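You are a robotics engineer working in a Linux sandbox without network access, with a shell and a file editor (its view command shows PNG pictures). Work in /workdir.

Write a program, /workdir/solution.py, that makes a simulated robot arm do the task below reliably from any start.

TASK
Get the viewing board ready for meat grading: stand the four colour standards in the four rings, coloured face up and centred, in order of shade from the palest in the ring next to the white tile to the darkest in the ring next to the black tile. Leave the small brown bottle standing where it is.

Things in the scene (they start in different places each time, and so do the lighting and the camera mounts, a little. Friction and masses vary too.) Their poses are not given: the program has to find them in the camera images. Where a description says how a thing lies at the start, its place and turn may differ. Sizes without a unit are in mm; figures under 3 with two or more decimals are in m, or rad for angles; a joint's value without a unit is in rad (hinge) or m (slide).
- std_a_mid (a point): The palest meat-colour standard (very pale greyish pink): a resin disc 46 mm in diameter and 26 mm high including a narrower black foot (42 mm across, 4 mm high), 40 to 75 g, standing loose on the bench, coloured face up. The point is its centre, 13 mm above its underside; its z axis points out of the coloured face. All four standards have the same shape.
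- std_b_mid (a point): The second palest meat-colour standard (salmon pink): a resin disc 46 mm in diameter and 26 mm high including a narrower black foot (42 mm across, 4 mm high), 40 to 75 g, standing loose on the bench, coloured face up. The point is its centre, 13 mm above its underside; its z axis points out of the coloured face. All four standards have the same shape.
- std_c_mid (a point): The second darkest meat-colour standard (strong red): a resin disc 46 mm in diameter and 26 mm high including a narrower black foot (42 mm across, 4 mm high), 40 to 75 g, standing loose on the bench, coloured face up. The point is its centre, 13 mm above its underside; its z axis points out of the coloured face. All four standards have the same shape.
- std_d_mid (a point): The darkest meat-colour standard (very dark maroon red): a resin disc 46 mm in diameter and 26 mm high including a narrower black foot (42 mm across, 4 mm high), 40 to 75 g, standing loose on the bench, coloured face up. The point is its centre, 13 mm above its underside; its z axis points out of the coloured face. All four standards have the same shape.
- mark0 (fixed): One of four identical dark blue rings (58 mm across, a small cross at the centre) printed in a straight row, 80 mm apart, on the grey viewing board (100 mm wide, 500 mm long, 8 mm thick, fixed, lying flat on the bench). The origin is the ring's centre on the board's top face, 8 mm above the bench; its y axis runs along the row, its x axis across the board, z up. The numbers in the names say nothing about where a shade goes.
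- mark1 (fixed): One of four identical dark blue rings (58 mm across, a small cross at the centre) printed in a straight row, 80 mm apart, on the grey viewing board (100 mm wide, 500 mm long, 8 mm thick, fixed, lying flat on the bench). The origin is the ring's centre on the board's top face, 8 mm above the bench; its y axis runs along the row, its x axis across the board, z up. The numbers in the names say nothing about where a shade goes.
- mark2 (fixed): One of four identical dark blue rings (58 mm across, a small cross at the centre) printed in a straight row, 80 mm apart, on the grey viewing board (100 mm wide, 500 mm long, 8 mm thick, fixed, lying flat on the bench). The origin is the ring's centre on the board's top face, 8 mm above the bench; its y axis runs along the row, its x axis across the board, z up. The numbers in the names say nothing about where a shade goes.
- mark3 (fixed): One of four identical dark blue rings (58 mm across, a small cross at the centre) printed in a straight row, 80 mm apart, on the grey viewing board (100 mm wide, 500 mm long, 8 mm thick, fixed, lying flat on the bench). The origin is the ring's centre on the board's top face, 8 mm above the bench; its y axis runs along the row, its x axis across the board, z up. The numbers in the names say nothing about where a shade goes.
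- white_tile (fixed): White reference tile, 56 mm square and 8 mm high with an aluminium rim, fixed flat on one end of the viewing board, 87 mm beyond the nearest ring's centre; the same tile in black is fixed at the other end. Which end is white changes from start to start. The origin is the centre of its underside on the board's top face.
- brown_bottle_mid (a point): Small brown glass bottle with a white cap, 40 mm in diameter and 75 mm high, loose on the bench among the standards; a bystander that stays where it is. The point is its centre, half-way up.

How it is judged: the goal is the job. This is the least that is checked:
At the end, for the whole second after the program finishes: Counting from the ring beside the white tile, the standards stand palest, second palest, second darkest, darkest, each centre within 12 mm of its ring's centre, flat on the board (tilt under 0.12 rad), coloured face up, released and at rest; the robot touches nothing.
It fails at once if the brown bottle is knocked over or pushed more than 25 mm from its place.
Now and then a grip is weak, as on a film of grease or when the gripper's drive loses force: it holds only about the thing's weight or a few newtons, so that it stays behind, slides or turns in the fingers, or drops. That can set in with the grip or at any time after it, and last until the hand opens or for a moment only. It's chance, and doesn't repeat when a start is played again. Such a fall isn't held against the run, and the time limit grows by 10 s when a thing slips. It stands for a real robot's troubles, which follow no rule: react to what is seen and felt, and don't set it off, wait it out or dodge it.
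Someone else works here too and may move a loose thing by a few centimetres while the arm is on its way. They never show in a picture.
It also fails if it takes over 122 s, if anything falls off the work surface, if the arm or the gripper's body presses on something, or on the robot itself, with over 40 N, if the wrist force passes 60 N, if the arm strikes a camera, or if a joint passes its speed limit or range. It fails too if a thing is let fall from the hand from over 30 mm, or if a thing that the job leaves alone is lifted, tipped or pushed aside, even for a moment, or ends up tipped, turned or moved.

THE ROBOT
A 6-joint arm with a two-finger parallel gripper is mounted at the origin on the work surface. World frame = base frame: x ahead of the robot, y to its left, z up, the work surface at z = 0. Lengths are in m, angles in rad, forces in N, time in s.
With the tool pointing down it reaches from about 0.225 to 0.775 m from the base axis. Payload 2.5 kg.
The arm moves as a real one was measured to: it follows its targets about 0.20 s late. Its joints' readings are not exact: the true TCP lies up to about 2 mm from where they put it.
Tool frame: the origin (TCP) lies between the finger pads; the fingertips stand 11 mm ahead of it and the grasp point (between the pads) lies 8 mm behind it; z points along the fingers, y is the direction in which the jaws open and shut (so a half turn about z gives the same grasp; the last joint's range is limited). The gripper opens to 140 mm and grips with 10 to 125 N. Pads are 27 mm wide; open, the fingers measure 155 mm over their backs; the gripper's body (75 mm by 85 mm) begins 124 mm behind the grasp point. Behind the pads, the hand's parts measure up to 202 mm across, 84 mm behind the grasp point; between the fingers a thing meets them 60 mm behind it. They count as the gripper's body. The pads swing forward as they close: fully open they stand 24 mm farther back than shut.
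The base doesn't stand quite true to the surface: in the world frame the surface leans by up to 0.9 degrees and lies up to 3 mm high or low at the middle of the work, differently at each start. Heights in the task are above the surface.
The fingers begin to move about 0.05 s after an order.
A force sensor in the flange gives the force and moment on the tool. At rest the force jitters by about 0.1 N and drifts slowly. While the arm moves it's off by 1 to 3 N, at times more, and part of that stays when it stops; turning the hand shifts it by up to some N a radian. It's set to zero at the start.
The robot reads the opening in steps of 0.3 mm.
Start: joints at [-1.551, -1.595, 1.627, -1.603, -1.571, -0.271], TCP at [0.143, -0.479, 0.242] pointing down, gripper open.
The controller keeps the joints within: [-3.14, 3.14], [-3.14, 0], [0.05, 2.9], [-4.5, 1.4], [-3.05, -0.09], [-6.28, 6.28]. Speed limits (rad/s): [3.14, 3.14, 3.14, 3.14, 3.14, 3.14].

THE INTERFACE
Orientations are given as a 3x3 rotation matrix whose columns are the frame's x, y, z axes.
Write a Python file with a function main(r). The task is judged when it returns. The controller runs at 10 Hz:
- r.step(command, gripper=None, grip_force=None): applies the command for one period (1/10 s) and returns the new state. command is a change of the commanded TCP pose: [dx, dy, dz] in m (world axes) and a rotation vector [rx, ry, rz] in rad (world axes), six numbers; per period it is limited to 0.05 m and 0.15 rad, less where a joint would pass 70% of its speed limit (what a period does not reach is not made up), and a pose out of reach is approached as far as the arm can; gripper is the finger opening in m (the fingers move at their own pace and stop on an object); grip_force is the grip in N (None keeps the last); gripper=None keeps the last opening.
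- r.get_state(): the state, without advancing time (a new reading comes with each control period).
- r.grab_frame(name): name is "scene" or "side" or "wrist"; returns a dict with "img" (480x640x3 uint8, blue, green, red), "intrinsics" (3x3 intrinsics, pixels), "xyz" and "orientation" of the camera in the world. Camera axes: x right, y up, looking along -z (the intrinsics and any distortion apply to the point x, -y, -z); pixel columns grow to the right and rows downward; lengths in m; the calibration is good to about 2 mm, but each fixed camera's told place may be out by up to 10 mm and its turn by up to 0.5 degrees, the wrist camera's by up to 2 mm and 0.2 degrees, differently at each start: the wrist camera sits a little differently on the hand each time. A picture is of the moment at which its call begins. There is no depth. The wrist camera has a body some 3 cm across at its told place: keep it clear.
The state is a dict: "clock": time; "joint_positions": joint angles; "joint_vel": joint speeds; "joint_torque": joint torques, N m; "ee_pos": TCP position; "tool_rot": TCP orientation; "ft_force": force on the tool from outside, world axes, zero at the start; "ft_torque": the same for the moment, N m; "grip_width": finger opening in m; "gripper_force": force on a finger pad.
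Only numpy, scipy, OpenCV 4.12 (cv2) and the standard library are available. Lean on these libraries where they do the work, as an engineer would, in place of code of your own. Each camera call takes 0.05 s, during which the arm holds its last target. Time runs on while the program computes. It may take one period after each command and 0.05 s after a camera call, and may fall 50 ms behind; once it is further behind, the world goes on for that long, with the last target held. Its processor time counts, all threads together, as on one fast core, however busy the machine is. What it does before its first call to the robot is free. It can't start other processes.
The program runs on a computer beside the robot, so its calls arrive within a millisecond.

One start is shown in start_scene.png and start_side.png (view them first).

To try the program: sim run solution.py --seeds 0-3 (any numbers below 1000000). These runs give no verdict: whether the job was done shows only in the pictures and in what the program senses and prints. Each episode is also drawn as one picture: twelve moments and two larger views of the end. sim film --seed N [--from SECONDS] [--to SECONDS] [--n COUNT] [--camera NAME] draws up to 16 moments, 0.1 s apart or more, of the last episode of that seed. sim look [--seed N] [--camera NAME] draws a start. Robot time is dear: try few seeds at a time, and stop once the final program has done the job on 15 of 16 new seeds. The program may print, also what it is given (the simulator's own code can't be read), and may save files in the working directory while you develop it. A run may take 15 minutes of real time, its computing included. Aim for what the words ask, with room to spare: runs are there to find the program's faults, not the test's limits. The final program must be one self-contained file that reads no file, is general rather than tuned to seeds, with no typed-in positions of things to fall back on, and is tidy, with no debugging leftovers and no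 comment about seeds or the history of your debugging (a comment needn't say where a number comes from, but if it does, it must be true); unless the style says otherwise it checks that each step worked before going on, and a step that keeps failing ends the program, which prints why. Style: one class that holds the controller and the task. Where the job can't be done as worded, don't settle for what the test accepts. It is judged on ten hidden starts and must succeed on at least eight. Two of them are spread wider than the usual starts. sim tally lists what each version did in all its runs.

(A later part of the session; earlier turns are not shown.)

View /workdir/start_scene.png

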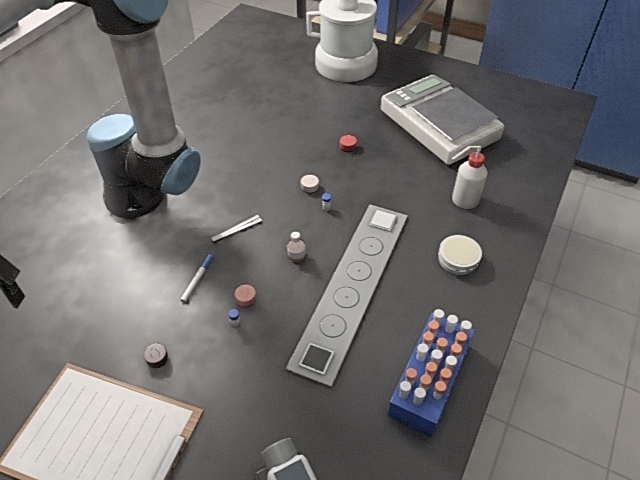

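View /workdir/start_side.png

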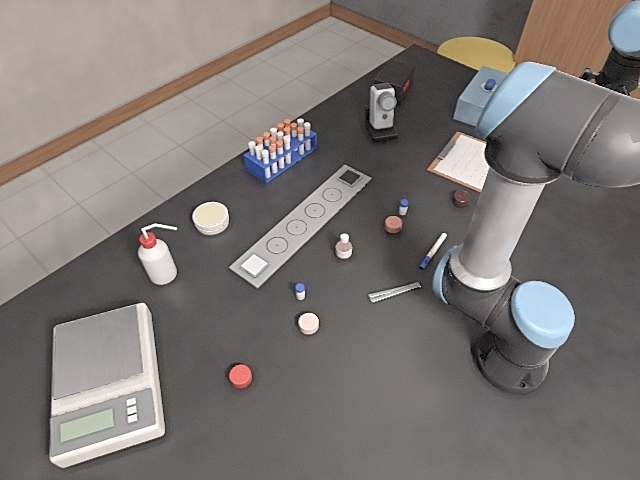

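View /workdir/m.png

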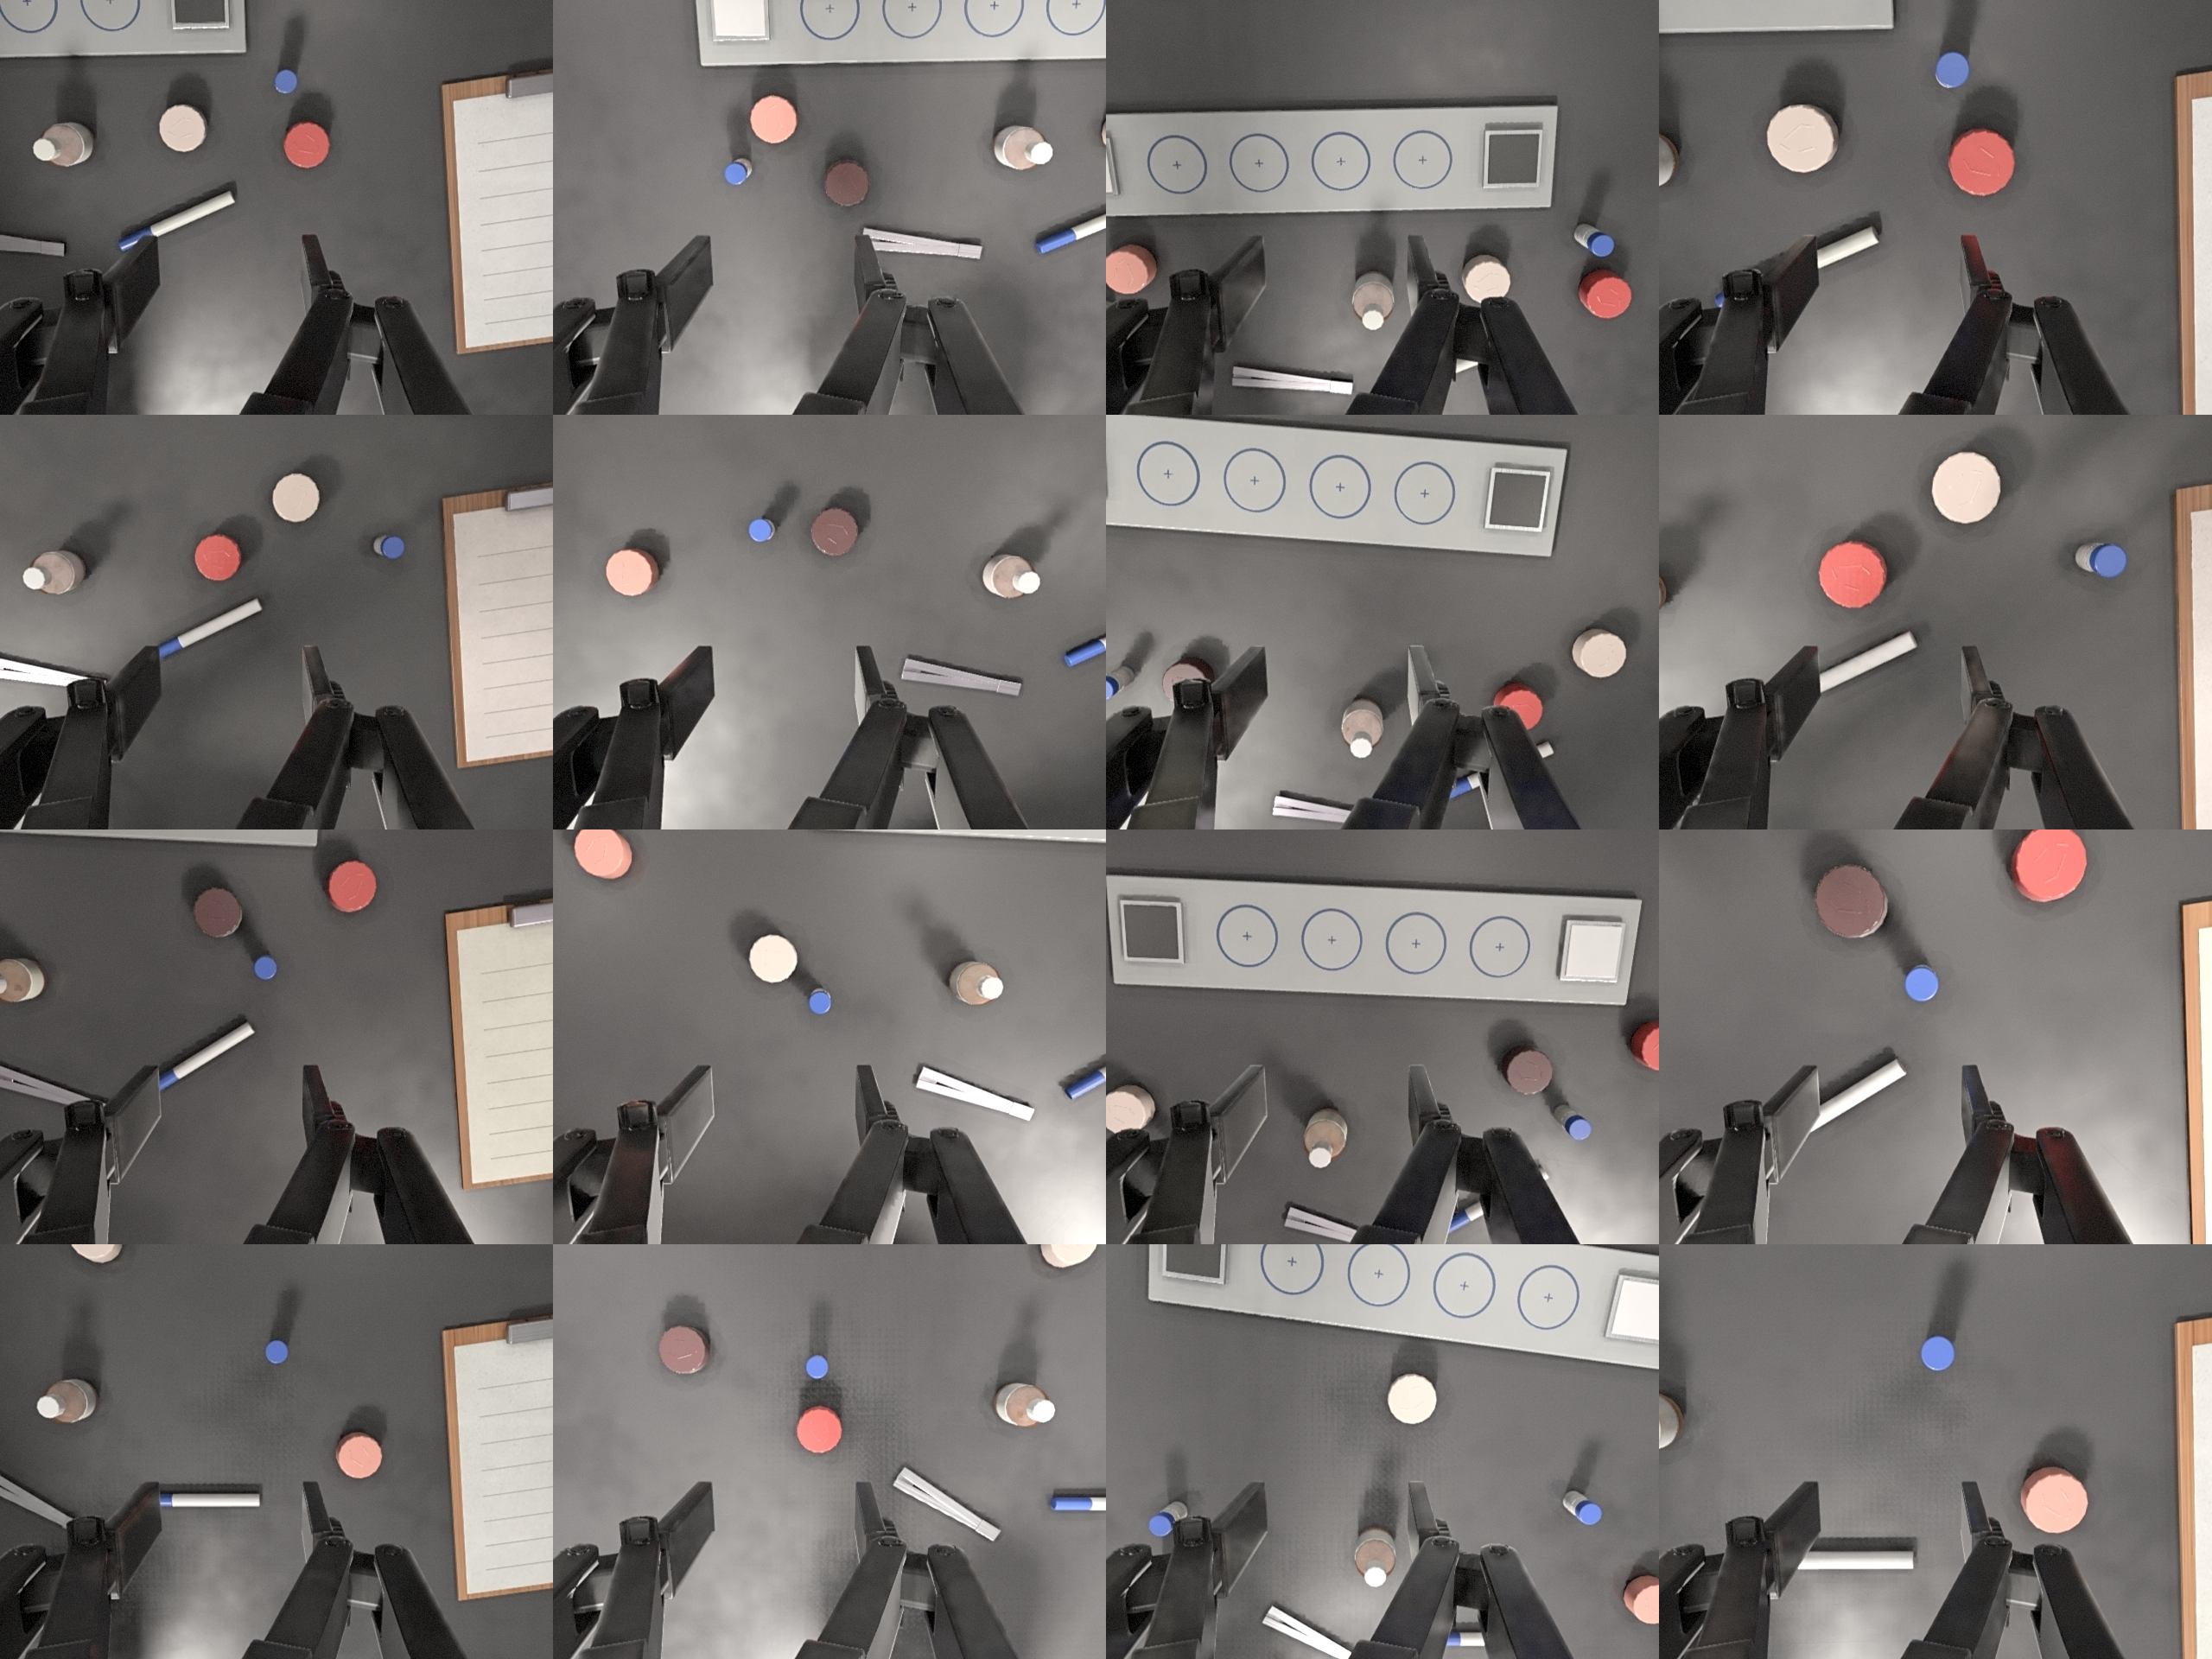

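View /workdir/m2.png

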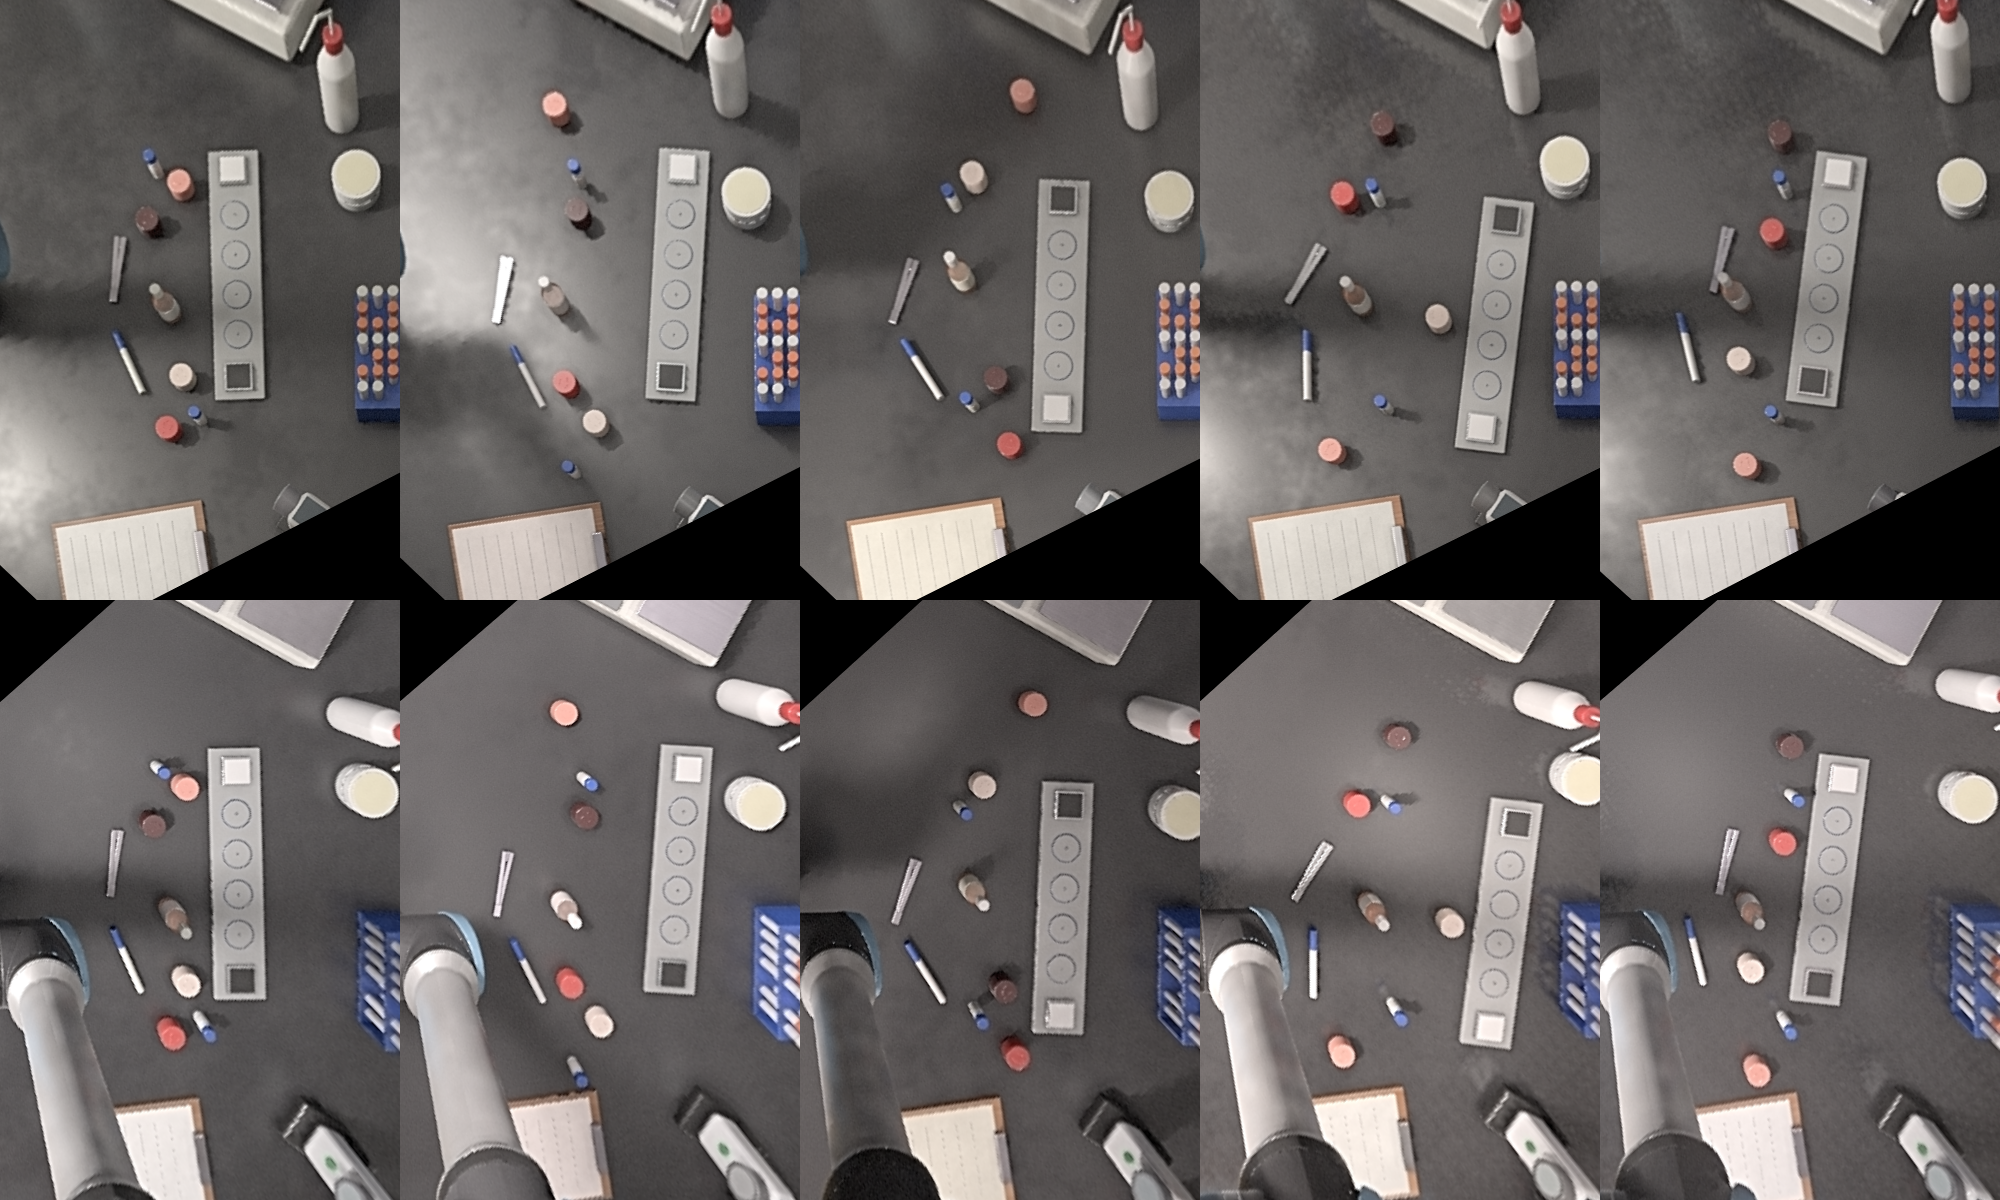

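```bash
cd /workdir; cat > solution.py <<'E'
"""Stand four meat-colour standards in the rings of the viewing board, palest beside the white tile.

The wrist camera sweeps the bench for the rings, the standards and whatever is in the way. Each
standard is measured again from straight above, gripped where the fingers have most room, carried
round the clutter and set down by touch. A last look at the board confirms the result, and anything
that was dropped or moved is fetched again.
"""
from dataclasses import dataclass

import cv2
import numpy as np
from scipy import ndimage
from scipy.optimize import least_squares
from scipy.spatial.transform import Rotation

# The things (m).
DISC_RADIUS = 0.023
DISC_HEIGHT = 0.026
RING_RADIUS = 0.028                                # middle of the printed line
RING_OFFSETS = 0.080 * (np.arange(4) - 1.5)        # along the row, from its middle
TILE_OFFSET = RING_OFFSETS[-1] + 0.087
TILE_HEIGHT = 0.008
BOARD_HEIGHT = 0.008
BOARD_HALF_SIZE = np.array([0.050, 0.250])
SHADES = ("palest", "second palest", "second darkest", "darkest")

# The hand.
OPENING = 0.068
RELEASE_OPENING = 0.062
GRIP_FORCE = 20.0
GRIP_HEIGHT = 0.018                                # TCP above the underside of a held standard
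TOUCH_FORCE = 4.0
BUMP_FORCE = 8.0

# TCP heights above the bench (m). The lowest keeps a held standard above the bottle.
SURVEY_HEIGHT = 0.34
BOARD_VIEW_HEIGHT = 0.26
CLOSE_VIEW_HEIGHT = 0.15
TRAVEL_HEIGHT = 0.108

# The sweep covers the arm's reach in front of it, with the long side of the picture along x.
SURVEY_X = 0.48
SURVEY_YS = np.linspace(-0.42, 0.42, 5)
SURVEY_YAW = -np.pi / 2

# Motion.
PERIOD = 0.1
FREE_SPEED = 0.48
CARRY_SPEED = 0.30
TURN_SPEED = 1.35
ACCELERATION = 1.8

PIXEL = 0.001                                      # scale of the top-down pictures
MAP_CORNER = np.array([0.10, -0.65])
MAP_SIZE = (800, 1300)

CENTRED = 0.006
MAX_TRIES = 5
TIME_LIMIT = 122.0


class Abort(Exception):
    """The job cannot go on."""


class Setback(Exception):
    """A step failed in a way that a fresh look and another try may mend."""


def heading(angle):
    """Horizontal unit vector(s) at the given angle(s)."""
    return np.stack([np.cos(angle), np.sin(angle)], axis=-1)


def pointing_down(yaw):
    """Tool orientation with z down and x at the given yaw."""
    c, s = np.cos(yaw), np.sin(yaw)
    return np.array([[c, s, 0.0], [s, -c, 0.0], [0.0, 0.0, -1.0]])


def distance(a, b):
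    """Horizontal distance between two points."""
    return float(np.hypot(a[0] - b[0], a[1] - b[1]))


@dataclass
class Disc:
    """A standard as seen: the centre of its coloured face, and that face's colour (BGR)."""
    top: np.ndarray
    colour: np.ndarray


@dataclass
class Board:
    """Ring centres, from the white tile's end, and the yaw of the axis across the board."""
    rings: np.ndarray
    yaw: float

    @property
    def centre(self):
        return self.rings.mean(axis=0)

    def local(self, xy):
        """Coordinates across and along the board."""
        return (xy - self.centre[:2]) @ heading(self.yaw + np.array([0, np.pi / 2])).T

    def covers(self, xy, margin=0.0):
        return np.all(np.abs(self.local(xy)) < BOARD_HALF_SIZE + margin, axis=-1)

    def bench_z(self, xy):
        """Height of the bench, following the lean of the row."""
        row = self.rings[-1] - self.rings[0]
        along = (xy[:2] - self.centre[:2]) @ row[:2] / (row[:2] @ row[:2])
        return self.centre[2] + along * row[2] - BOARD_HEIGHT

    def support_z(self, xy):
        """Height of the surface that a thing at xy stands on."""
        return self.bench_z(xy) + BOARD_HEIGHT * self.covers(xy[:2])


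class View:
    """One calibrated wrist picture and the measurements that can be made in it."""

    def __init__(self, frame, state):
        self.image = frame["img"]
        self.eye = np.asarray(frame["xyz"], float)
        self.matrix = frame["intrinsics"] @ np.diag([1, -1, -1]) @ np.transpose(frame["orientation"])
        self.usable = self._beside_hand(state)

    def _beside_hand(self, state):
        """Mask of the pixels that the fingers and their links do not hide."""
        mask = np.full(self.image.shape[:2], 255, np.uint8)
        gap = state["grip_width"] / 2
        pad = [(x, gap + y, z) for x in (-0.016, 0.016) for y in (-0.002, 0.012) for z in (0.011, -0.06)]
        link = [(x, y, z) for x in (-0.022, 0.022)
                for y, z in ((gap, -0.05), (gap + 0.05, -0.05), (0.0, -0.13), (0.08, -0.13))]
        for part in (pad, link):
            for side in (-1, 1):
                corners = state["ee_pos"] + (np.array(part) * [1, side, 1]) @ state["tool_rot"].T
                cv2.fillConvexPoly(mask, cv2.convexHull(self.project(corners).astype(np.int32)), 0)
        return mask

    def project(self, points):
        p = (points - self.eye) @ self.matrix.T
        return p[..., :2] / p[..., 2:]

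    def at_height(self, point, z):
        """The point of height z on the line of sight through the given point."""
        return self.eye + (point - self.eye) * (z - self.eye[2]) / (point[2] - self.eye[2])

    def _sample(self, image, xy, z):
        uv = self.project(np.dstack([xy, np.full(xy.shape[:2], z)])).astype(np.float32)
        return cv2.remap(image, uv, None, cv2.INTER_LINEAR)

    def patch(self, centre, radius):
        """Colours in a horizontal round patch, one per row."""
        xy = centre[:2] + np.linspace(0.2, 1, 8)[:, None, None] * radius * heading(np.arange(32) * np.pi / 16)
        return self._sample(self.image, xy, centre[2]).reshape(-1, 3).astype(float)

    def top_down(self, z, corner, size):
        """The plane of height z seen from above (columns along x, rows along y), and where it shows."""
        plane = np.column_stack([[PIXEL, 0, 0], [0, PIXEL, 0], np.append(corner, z) - self.eye])
        warp = dict(M=self.matrix @ plane, dsize=size, flags=cv2.WARP_INVERSE_MAP | cv2.INTER_LINEAR)
        seen = cv2.erode(cv2.warpPerspective(self.usable, **warp), np.ones((7, 7), np.uint8)) == 255
        return cv2.warpPerspective(self.image, **warp), seen

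    def _gradients(self, z, corner, size):
        image, seen = self.top_down(z, corner, size)
        image = cv2.GaussianBlur(image.astype(np.float32), (0, 0), 0.8)
        gx, gy = (cv2.Sobel(image, cv2.CV_32F, dx, 1 - dx, scale=1 / 8) for dx in (1, 0))
        return gx, gy, seen

    def edges(self, z, corner, size):
        """Top-down mask of sharp outlines (not of glare or soft shadows), and where it is valid."""
        gx, gy, seen = self._gradients(z, corner, size)
        return (cv2.transform(gx * gx + gy * gy, np.ones((1, 3))) > 14.0 ** 2) & seen, seen

    def _circle_candidates(self, z, radius):
        """Rough centres of horizontal circles of the given radius: peaks of radial edge agreement."""
        h, w = self.usable.shape
        rays = np.array([[0, 0, 1], [w, 0, 1], [0, h, 1], [w, h, 1]]) @ np.linalg.inv(self.matrix).T
        footprint = self.eye[:2] + rays[:, :2] * (z - self.eye[2]) / rays[:, 2:]
        corner = footprint.min(axis=0)
        gx, gy, seen = self._gradients(z, corner, tuple((np.ptp(footprint, axis=0) / PIXEL).astype(int)))
        xx, yy, xy = (cv2.transform(p, np.ones((1, 3))) for p in (gx * gx, gy * gy, gx * gy))
        weight = seen / (xx + yy + 6.0 ** 2)
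        n = int(radius / PIXEL) + 4
        y, x = np.mgrid[-n:n + 1, -n:n + 1]
        band = np.exp(-0.5 * (np.hypot(x, y) - radius / PIXEL) ** 2)
        kernel = band / band.sum() * np.exp(2j * np.arctan2(y, x))
        score = (cv2.filter2D((xx - yy) * weight, -1, kernel.real.copy())
                 + cv2.filter2D(2 * xy * weight, -1, kernel.imag.copy()))
        rows, columns = np.nonzero((score > 0.25) & (score == cv2.dilate(score, np.ones((41, 41), np.uint8))))
        return [np.append(corner + PIXEL * np.array(p), z) for p in zip(columns, rows)]

    def _fit_circle(self, guess, radius, printed):
        """Fit a printed line, or the outline of a disc's face. Returns (centre, radius) or None."""
        normals = heading(np.arange(64) * np.pi / 32)
        if not printed:   # where the disc's flank shows, the face has no clear edge
            normals = normals[normals @ (self.eye - guess)[:2] < radius]
        radii = radius + np.linspace(-0.005, 0.005, 51)
        xy = guess[:2] + radii[None, :, None] * normals[:, None, :]
        visible = self._sample(self.usable, xy, guess[2]).min(axis=1) == 255
        if visible.sum() < 20:
            return None
        xy = xy[visible]
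        profiles = self._sample(self.image, xy, guess[2]).astype(float)
        if printed:
            response = -ndimage.gaussian_filter1d(profiles[..., 2], 4, axis=1)
        else:
            response = np.linalg.norm(ndimage.gaussian_filter1d(profiles, 2.5, axis=1, order=1), axis=2)
        points = xy[np.arange(len(xy)), response.argmax(axis=1)]
        fit = least_squares(lambda p: np.linalg.norm(points - p[:2], axis=1) - p[2],
                            np.append(guess[:2], radius), loss="soft_l1", f_scale=0.0003, max_nfev=20)
        if np.mean(np.abs(fit.fun) < 0.0009) < 0.7 or abs(fit.x[2] / radius - 1) > 0.08:
            return None
        return np.append(fit.x[:2], guess[2]), fit.x[2]

    def rings(self, z):
        """Centres of the empty rings, taken to lie at height z."""
        fits = (self._fit_circle(c, RING_RADIUS, True) for c in self._circle_candidates(z, RING_RADIUS))
        return [fit[0] for fit in fits if fit]

    def discs(self, z):
        """The standards that show an even, warm-coloured face, taken to lie at height z."""
        found = []
        for candidate in self._circle_candidates(z, DISC_RADIUS):
            fit = self._fit_circle(candidate, DISC_RADIUS, False)
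            if fit is None:
                continue
            face = self.patch(fit[0], 0.8 * DISC_RADIUS)
            colour = np.median(face, axis=0)
            even = np.percentile(np.abs(face - colour).max(axis=1), 88) < 16
            warm = colour[2] > colour[1] + 6 or colour[2] > 235
            if even and warm:
                found.append(Disc(fit[0], colour))
        return found

    def face_by_size(self, disc):
        """Centre of a face seen from straight above, its range taken from its apparent size."""
        fit = self._fit_circle(disc.top, DISC_RADIUS, False)
        if fit is None:
            return disc.top
        return self.eye + (fit[0] - self.eye) * DISC_RADIUS / fit[1]
E
cat > probe.py <<'E'
import numpy as np, cv2, pickle, os, time
from scipy.spatial.transform import Rotation as Rot
np.set_printoptions(precision=4,suppress=True)
def down(y): return np.array([[np.cos(y),np.sin(y),0],[np.sin(y),-np.cos(y),0],[0,0,-1.]])
def main(r):
    s=r.get_state(); out=[]
    cur=[s['ee_pos'].copy(),s['tool_rot'].copy()]
    def move(p,y,T,g=None):
        n=int(T*10); d=np.r_[np.array(p)-cur[0],Rot.from_matrix(down(y)@cur[1].T).as_rotvec()]
        u=np.linspace(0,1,n+1); u=u*u*(3-2*u)
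        for k in np.diff(u): s=r.step(d*k,gripper=g)
        for k in range(3):
            s=r.step(np.zeros(6))
        cur[:]=[np.array(p),down(y)]
    def grab(n):
        st=r.get_state();f=r.grab_frame(n); f['name']=n; f['state']=st; out.append(f)
    grab('scene');grab('side')
    for i,y in enumerate(np.linspace(-.42,.42,5)):
        move([.48,y+.05,.34],-np.pi/2,.8 if i else 1.3,.068);grab('wrist')
    pickle.dump(out,open(f'data/s_{int(abs(out[0]["xyz"][0])*1e6)}.pk','wb'))
E
sim run probe.py --seeds 10-13 | grep -v drawn
cat > t.py <<'E'
import cv2,numpy as np,pickle,glob,time,sys
from solution import *
np.set_printoptions(precision=4,suppress=True)
def draw(f):
    v=View(f,f['state']); im=f['img'].copy()
    t=time.time(); ds=v.discs(.026); t1=time.time()-t; rs=v.rings(.008)
    cv2.drawContours(im,cv2.findContours(v.usable,1,1)[0],-1,(0,255,255),1)
    A=heading(np.linspace(0,6.3,40))
    def circ(c,R,col): cv2.polylines(im,[(v.project(np.c_[c[:2]+R*A,np.full(40,c[2])])*8).astype(np.int32)],True,col,1,16,3)
    for c in v._circle_candidates(.026,DISC_RADIUS): cv2.circle(im,tuple(v.project(c).astype(int)),3,(255,0,255),-1)
    for d in ds: circ(d.top,.023,(0,255,0)); print('  disc',d.top,d.colour,v.face_by_size(d))
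    for c in rs: circ(c,.028,(0,0,255)); print('  ring',c)
    return im
for pat,out in (('s','m.png'),('p','m2.png')):
    rows=[]
    for p in sorted(glob.glob(f'data/{pat}_*')):
        print(p); rows.append(np.hstack([draw(f) for f in pickle.load(open(p,'rb')) if f['name']=='wrist']))
    cv2.imwrite(out,np.vstack(rows))
E
python3 t.py
```

View /workdir/m.png

```text
seed 10: ran (7.65 s)
  peaks (forces smoothed over 0.04 s; joint_speed as a share of its limit): {'wrist_N': 1.52, 'joint_speed': 0.34}
seed 11: ran (7.65 s)
  peaks (forces smoothed over 0.04 s; joint_speed as a share of its limit): {'wrist_N': 1.52, 'joint_speed': 0.34}
seed 12: ran (7.65 s)
  peaks (forces smoothed over 0.04 s; joint_speed as a share of its limit): {'wrist_N': 1.51, 'joint_speed': 0.35}
seed 13: ran (7.65 s)
  peaks (forces smoothed over 0.04 s; joint_speed as a share of its limit): {'wrist_N': 1.5, 'joint_speed': 0.34}
4 run
data/s_873869.pk
  disc [ 0.3561 -0.3551  0.026 ] [149. 163. 227.] [ 0.3535 -0.3528  0.0125]
  ring [ 0.6315 -0.1806  0.008 ]
  ring [ 0.6435 -0.1018  0.008 ]
  disc [ 0.4729 -0.0356  0.026 ] [114. 120. 235.] [ 0.4734 -0.0358  0.0098]
  disc [0.5102 0.0722 0.026 ] [213. 226. 246.] [0.511  0.0737 0.0179]
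  ring [ 0.6405 -0.1012  0.008 ]
  ring [ 0.6524 -0.0227  0.008 ]
  ring [0.6643 0.0558 0.008 ]
  ring [0.5118 0.0748 0.008 ]
  disc [0.3139 0.3068 0.026 ] [130. 133. 164.] [ 0.3037  0.3155 -0.0118]
  disc [0.3126 0.3086 0.026 ] [109. 111. 140.] [ 0.3036  0.3033 -0.0067]
  ring [0.3097 0.3055 0.008 ]
data/s_881235.pk
  disc [ 0.4343 -0.2899  0.026 ] [137. 143. 255.] [ 0.4338 -0.291   0.0155]
  disc [ 0.5298 -0.093   0.026 ] [116. 118. 152.] [ 0.5299 -0.0933  0.0259]
  ring [ 0.4334 -0.2917  0.008 ]
  ring [ 0.6682 -0.1595  0.008 ]
  ring [ 0.6767 -0.079   0.008 ]
  disc [ 0.5284 -0.0948  0.026 ] [106.5 109.  139. ] [ 0.5331 -0.0995 -0.0104]
  ring [ 0.6735 -0.0817  0.008 ]
  ring [ 0.6819 -0.0016  0.008 ]
  ring [0.6904 0.0785 0.008 ]
  disc [0.4338 0.1452 0.026 ] [162. 177. 246.] [0.4336 0.1448 0.0191]
  ring [0.6876 0.0761 0.008 ]
  ring [0.4332 0.1439 0.008 ]
  disc [0.3956 0.3441 0.026 ] [217. 229. 249.] [0.3949 0.3436 0.0206]
  ring [0.3942 0.3427 0.008 ]
data/s_899930.pk
  ring [ 0.5777 -0.1602  0.008 ]
  disc [ 0.35   -0.2842  0.026 ] [129. 138. 254.] [ 0.3469 -0.2855  0.0108]
  disc [ 0.4238 -0.1842  0.026 ] [231. 248. 255.] [ 0.4234 -0.1837  0.0213]
  ring [ 0.3473 -0.2856  0.008 ]
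  ring [ 0.4234 -0.1825  0.008 ]
  ring [ 0.5755 -0.1604  0.008 ]
  ring [ 0.5847 -0.0809  0.008 ]
  ring [ 0.5941 -0.0013  0.008 ]
  ring [0.6033 0.0787 0.008 ]
  disc [0.4863 0.1589 0.026 ] [ 97. 102. 132.] [0.4868 0.1625 0.0164]
  ring [ 0.5822 -0.0811  0.008 ]
  ring [ 0.5913 -0.0019  0.008 ]
  ring [0.6005 0.0776 0.008 ]
  disc [0.4845 0.1588 0.026 ] [103. 108. 140.] [0.4858 0.1577 0.0047]
  disc [0.4554 0.2944 0.026 ] [164. 183. 253.] [0.4554 0.2951 0.0225]
  ring [0.5985 0.077  0.008 ]
  ring [0.4554 0.2973 0.008 ]
  ring [0.454  0.2922 0.008 ]
data/s_917551.pk
  ring [ 0.6025 -0.1806  0.008 ]
  disc [ 0.4761 -0.2358  0.026 ] [103. 108. 207.] [ 0.4765 -0.2357  0.0151]
  disc [ 0.4978 -0.1341  0.026 ] [207. 220. 240.] [ 0.4982 -0.1329  0.0201]
  ring [ 0.4763 -0.2356  0.008 ]
  ring [ 0.5998 -0.1807  0.008 ]
  ring [ 0.4988 -0.1312  0.008 ]
  ring [ 0.6063 -0.1011  0.008 ]
  ring [0.6199 0.0588 0.008 ]
  disc [0.4571 0.0605 0.026 ] [179. 196. 255.] [0.4571 0.0617 0.0186]
  ring [ 0.6036 -0.1011  0.008 ]
  ring [ 0.6101 -0.0216  0.008 ]
  ring [0.6167 0.058  0.008 ]
  ring [0.4575 0.0629 0.008 ]
  disc [0.5474 0.3869 0.026 ] [106.  108.  142.5] [0.5473 0.3863 0.0267]
  disc [0.5467 0.3863 0.026 ] [ 91.  93. 122.] [ 0.5519  0.3859 -0.0041]
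data/p_888804.pk
  disc [ 0.4348 -0.2538  0.026 ] [ 99. 105. 205.] [ 0.4333 -0.255   0.0089]
  disc [ 0.4517 -0.131   0.026 ] [190. 202. 221.] [ 0.4513 -0.1295  0.0184]
  ring [ 0.434 -0.255  0.008]
  ring [ 0.4514 -0.1281  0.008 ]
  ring [ 0.5737 -0.0634  0.008 ]
  ring [0.5723 0.0166 0.008 ]
  disc [0.3953 0.1588 0.026 ] [ 88.  89. 117.] [ 0.3905  0.1577 -0.0015]
  disc [0.4602 0.2312 0.026 ] [174. 190. 255.] [0.46   0.232  0.0183]
  ring [ 0.5686 -0.0628  0.008 ]
  ring [0.5673 0.0165 0.008 ]
  ring [0.5662 0.0959 0.008 ]
  ring [0.3937 0.1579 0.008 ]
  ring [0.565  0.1756 0.008 ]
  ring [0.4595 0.2328 0.008 ]
  ring [ 0.5715 -0.0627  0.008 ]
  ring [0.5701 0.017  0.008 ]
  ring [0.5688 0.0971 0.008 ]
  ring [0.5674 0.1773 0.008 ]
  disc [ 0.4355 -0.2545  0.026 ] [108. 114. 221.] [ 0.4337 -0.256   0.0115]
  disc [ 0.4523 -0.1322  0.026 ] [200. 213. 233.] [ 0.4516 -0.1296  0.0169]
  ring [ 0.4341 -0.2563  0.008 ]
  ring [ 0.4513 -0.1279  0.008 ]
data/p_894580.pk
  disc [ 0.4946 -0.2427  0.026 ] [184. 198. 217.] [ 0.4951 -0.2433  0.0132]
  disc [ 0.4371 -0.1649  0.026 ] [100. 106. 211.] [ 0.4358 -0.163   0.0097]
  ring [ 0.4957 -0.2425  0.008 ]
  ring [ 0.436  -0.1633  0.008 ]
  disc [0.4621 0.1713 0.026 ] [103. 106. 140.] [0.4617 0.1712 0.0117]
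  disc [0.4226 0.3769 0.026 ] [187. 205. 255.] [0.4218 0.38   0.0187]
  disc [ 0.4945 -0.2385  0.026 ] [194. 208. 228.] [ 0.4912 -0.244   0.0151]
  ring [ 0.6479 -0.0633  0.008 ]
  ring [0.6538 0.016  0.008 ]
  ring [0.6599 0.0956 0.008 ]
  ring [0.6659 0.1756 0.008 ]
  disc [ 0.4945 -0.2431  0.026 ] [211. 225. 246.] [ 0.4953 -0.244   0.0137]
  disc [ 0.4376 -0.166   0.026 ] [121. 128. 246.] [ 0.4359 -0.1635  0.012 ]
  ring [ 0.4359 -0.1636  0.008 ]
data/p_900070.pk
  disc [ 0.5187 -0.2964  0.026 ] [ 96. 102. 200.] [ 0.5196 -0.2978  0.0165]
  disc [ 0.4946 -0.1671  0.026 ] [ 76.  78. 103.] [ 0.4951 -0.1659  0.0158]
  disc [0.4508 0.232  0.026 ] [226. 241. 255.] [0.4509 0.2319 0.0271]
  disc [0.5516 0.3918 0.026 ] [171. 187. 255.] [0.5517 0.3922 0.0255]
  ring [0.4502 0.2339 0.008 ]
  ring [0.5551 0.3965 0.008 ]
  ring [ 0.6118 -0.1358  0.008 ]
  ring [ 0.6155 -0.0557  0.008 ]
  ring [0.619  0.0246 0.008 ]
  ring [0.6227 0.1051 0.008 ]
  disc [ 0.5192 -0.2968  0.026 ] [132. 139. 255.] [ 0.5197 -0.2979  0.0218]
  disc [ 0.4951 -0.1679  0.026 ] [102. 105. 137.] [ 0.4954 -0.1674  0.0219]
  ring [ 0.4958 -0.1649  0.008 ]
data/p_901284.pk
  disc [ 0.3657 -0.3095  0.026 ] [159. 174. 242.] [ 0.3625 -0.312   0.0125]
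  disc [0.3933 0.1868 0.026 ] [137. 144. 254.] [0.3915 0.187  0.0152]
  disc [0.4735 0.3198 0.026 ] [130. 133. 173.] [0.4734 0.3229 0.0158]
  ring [0.4735 0.3241 0.008 ]
  disc [ 0.5781 -0.0513  0.026 ] [233. 246. 255.] [ 0.5774 -0.0518  0.0189]
  ring [ 0.6703 -0.1777  0.008 ]
  ring [ 0.6808 -0.0992  0.008 ]
  ring [ 0.5771 -0.0526  0.008 ]
  ring [ 0.6915 -0.0204  0.008 ]
  ring [0.7022 0.0588 0.008 ]
  ring [ 0.3646 -0.3109  0.008 ]
data/p_911130.pk
  disc [ 0.409  -0.3361  0.026 ] [145. 158. 222.] [ 0.4081 -0.3378  0.0191]
  disc [ 0.3982 -0.1302  0.026 ] [191. 202. 221.] [ 0.3973 -0.1292  0.0207]
  ring [ 0.5486 -0.0811  0.008 ]
  ring [ 0.5592 -0.0016  0.008 ]
  disc [0.4614 0.1189 0.026 ] [120. 126. 235.] [0.4609 0.1167 0.0092]
  disc [0.4779 0.309  0.026 ] [118. 120. 157.] [0.478  0.3112 0.0178]
  ring [ 0.5446 -0.0828  0.008 ]
  ring [ 0.5551 -0.0035  0.008 ]
  ring [0.5657 0.0758 0.008 ]
  ring [0.461  0.1169 0.008 ]
  ring [0.478 0.313 0.008]
  ring [ 0.5461 -0.0818  0.008 ]
  ring [ 0.5567 -0.0023  0.008 ]
  ring [0.5673 0.0772 0.008 ]
  ring [0.5779 0.1567 0.008 ]
  disc [ 0.4094 -0.3371  0.026 ] [178. 194. 255.] [ 0.4085 -0.3387  0.0216]
```

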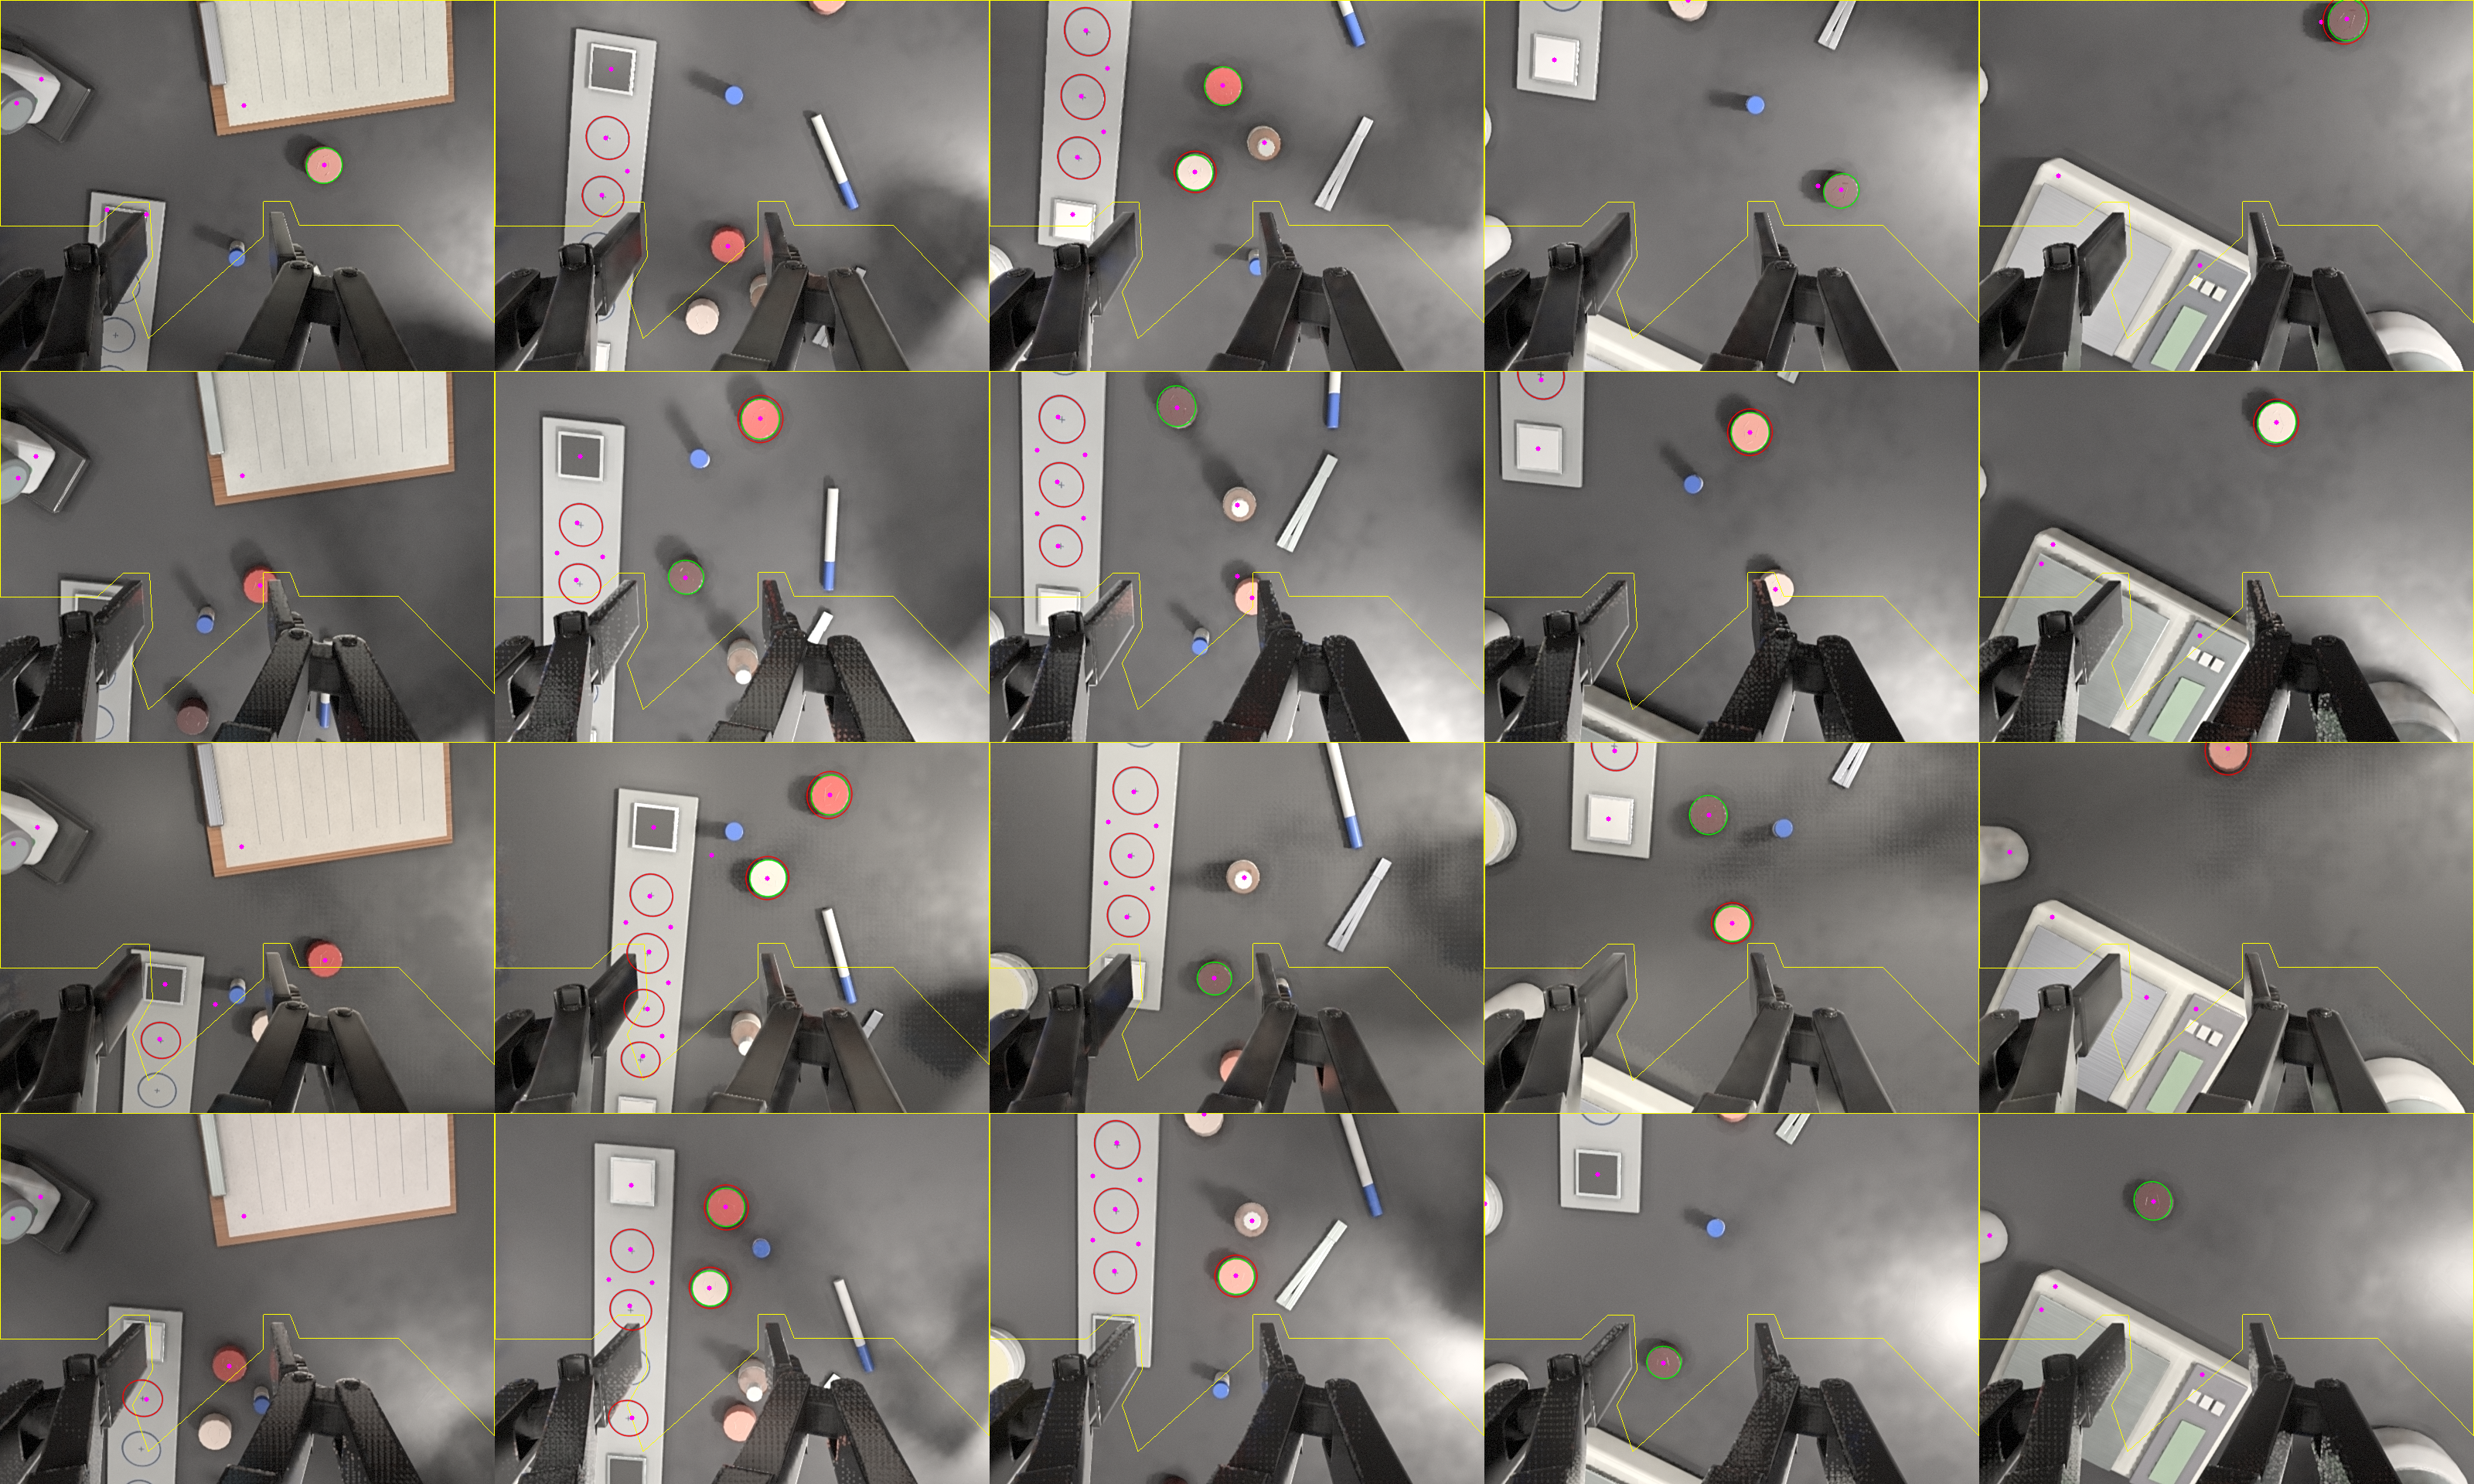

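```bash
cd /workdir; cat > b.py <<'E'
import cv2,numpy as np,pickle,glob
from solution import *
np.set_printoptions(precision=4,suppress=True,linewidth=150)
S=[]
for p in sorted(glob.glob('data/[sp]_*')):
    obs=[]
    for f in pickle.load(open(p,'rb')):
        if f['name']!='wrist': continue
        v=View(f,f['state'])
        for c in v.rings(.008):
            col=np.median(v.patch(c,.02),axis=0)
            uv=v.project(c)
            if col[2]-col[1]<6 and col[2]>130 and 25<uv[1]<270: obs.append((f,uv,c))
    C=np.array([o[2] for o in obs]); y0=C[:,1].min()
    idx=np.round((C[:,1]-y0)/.0795).astype(int)
    S.append((obs,idx,np.r_[C[C[:,1].argmin()],np.pi/2,0]))
    f=obs[0][0];R=f['state']['tool_rot'];print(p,len(obs),f['intrinsics'][[0,0,1],[0,2,2]],R.T@(f['xyz']-f['state']['ee_pos']),Rotation.from_matrix(R.T@f['orientation']).as_euler('xyz',degrees=True))
def res(p,use):
    g=p[:7]*use; out=[]
    for i,(obs,idx,_) in enumerate(S):
        b=p[7+5*i:12+5*i]
        for (f,uv,c),k in zip(obs,idx):
            P=b[:3]+k*.08*np.r_[np.cos(b[3]),np.sin(b[3]),b[4]]
            q=Rotation.from_rotvec(g[:3]).apply(f['orientation'].T@(P-f['xyz']))*[1,-1,-1]
            n=q[:2]/q[2]; r2=n@n; n=n*(1+g[3]+g[4]*r2)
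            K=f['intrinsics']; out+=list(n*K[0,0]+K[:2,2]-uv)
    return np.r_[out,p[:7]*1,p[11::5]*10]
for use in ([0]*7,[0,0,1,0,0,0,0],[0,0,0,0,1,0,0],[0,0,1,0,1,0,0],[1,1,1,0,1,0,0],[1,1,1,1,1,0,0]):
    r=least_squares(res,np.r_[np.zeros(7),np.concatenate([s[2] for s in S])],args=(np.array(use),))
    print(use,r.fun.std(),r.x[:5],'z',r.x[9::5],'slope',r.x[11::5])
E
python3 b.py
```

```text
data/p_888804.pk 4 [538.7631 317.4414 244.8409] [ 0.0752  0.0215 -0.2122] [166.939    0.0523  90.1404]
data/p_894580.pk 4 [538.7631 317.4414 244.8409] [ 0.0752  0.0215 -0.2122] [166.939    0.0523  90.1404]
data/p_900070.pk 4 [538.7631 317.4414 244.8409] [ 0.0752  0.0215 -0.2121] [166.9384   0.0522  90.1404]
data/p_901284.pk 3 [538.7631 317.4414 244.8409] [ 0.0752  0.0215 -0.2122] [166.9391   0.0523  90.1404]
data/p_911130.pk 6 [538.7631 317.4414 244.8409] [ 0.0752  0.0216 -0.2122] [166.9399   0.0527  90.146 ]
data/s_873869.pk 5 [538.7631 317.4414 244.8409] [ 0.0752  0.0215 -0.2122] [166.9391   0.0522  90.1398]
data/s_881235.pk 4 [538.7631 317.4414 244.8409] [ 0.0752  0.0215 -0.2122] [166.9392   0.052   90.1405]
data/s_899930.pk 4 [538.7631 317.4414 244.8409] [ 0.0752  0.0215 -0.2122] [166.9398   0.0524  90.1405]
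data/s_917551.pk 5 [538.7631 317.4414 244.8409] [ 0.0752  0.0215 -0.2122] [166.9394   0.053   90.1405]
[0, 0, 0, 0, 0, 0, 0] 0.5394559680995208 [0. 0. 0. 0. 0.] z [0.0067 0.0045 0.0094 0.0043 0.0098 0.0078 0.0146 0.0085 0.0089] slope [ 0.0072  0.0134  0.006   0.0091 -0.0043 -0.0241 -0.0178 -0.0096 -0.0147]
[0, 0, 1, 0, 0, 0, 0] 0.2407740854433134 [ 0.      0.     -0.0099 -0.     -0.    ] z [0.0066 0.0044 0.0092 0.004  0.0094 0.0083 0.0156 0.0091 0.0094] slope [ 0.0092  0.0155  0.0081  0.0106 -0.0099 -0.02   -0.0171 -0.0086 -0.0127]
[0, 0, 0, 0, 1, 0, 0] 0.3994303493400039 [ 0.      0.      0.      0.     -0.0464] z [0.0057 0.0047 0.0114 0.0091 0.0184 0.0149 0.0232 0.0139 0.0146] slope [ 0.0291  0.0405  0.0091 -0.0032 -0.0238 -0.0277 -0.024  -0.0149 -0.017 ]
[0, 0, 1, 0, 1, 0, 0] 0.17971044756666982 [ 0.      0.     -0.0082  0.     -0.024 ] z [0.0061 0.0046 0.0102 0.0065 0.0138 0.0118 0.0198 0.0118 0.0122] slope [ 0.0201  0.0289  0.0093  0.004  -0.0187 -0.0225 -0.0202 -0.0114 -0.0142]
[1, 1, 1, 0, 1, 0, 0] 0.08618803340548073 [-0.0177  0.0139 -0.0061  0.      0.0111] z [0.0063 0.0053 0.0101 0.006  0.0106 0.0039 0.011  0.0063 0.0055] slope [-0.0094 -0.0028 -0.0053  0.0053 -0.0251 -0.0239 -0.0233 -0.0138 -0.0143]
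[1, 1, 1, 1, 1, 0, 0] 0.06714174174203234 [ 0.0226  0.0132 -0.0057  0.1709 -0.0082] z [-0.0673 -0.0682 -0.0622 -0.0662 -0.0642 -0.0763 -0.0677 -0.0743 -0.0749] slope [ 0.0005  0.0093 -0.0024  0.0025 -0.0075 -0.0217 -0.0208 -0.0127 -0.0128]
```

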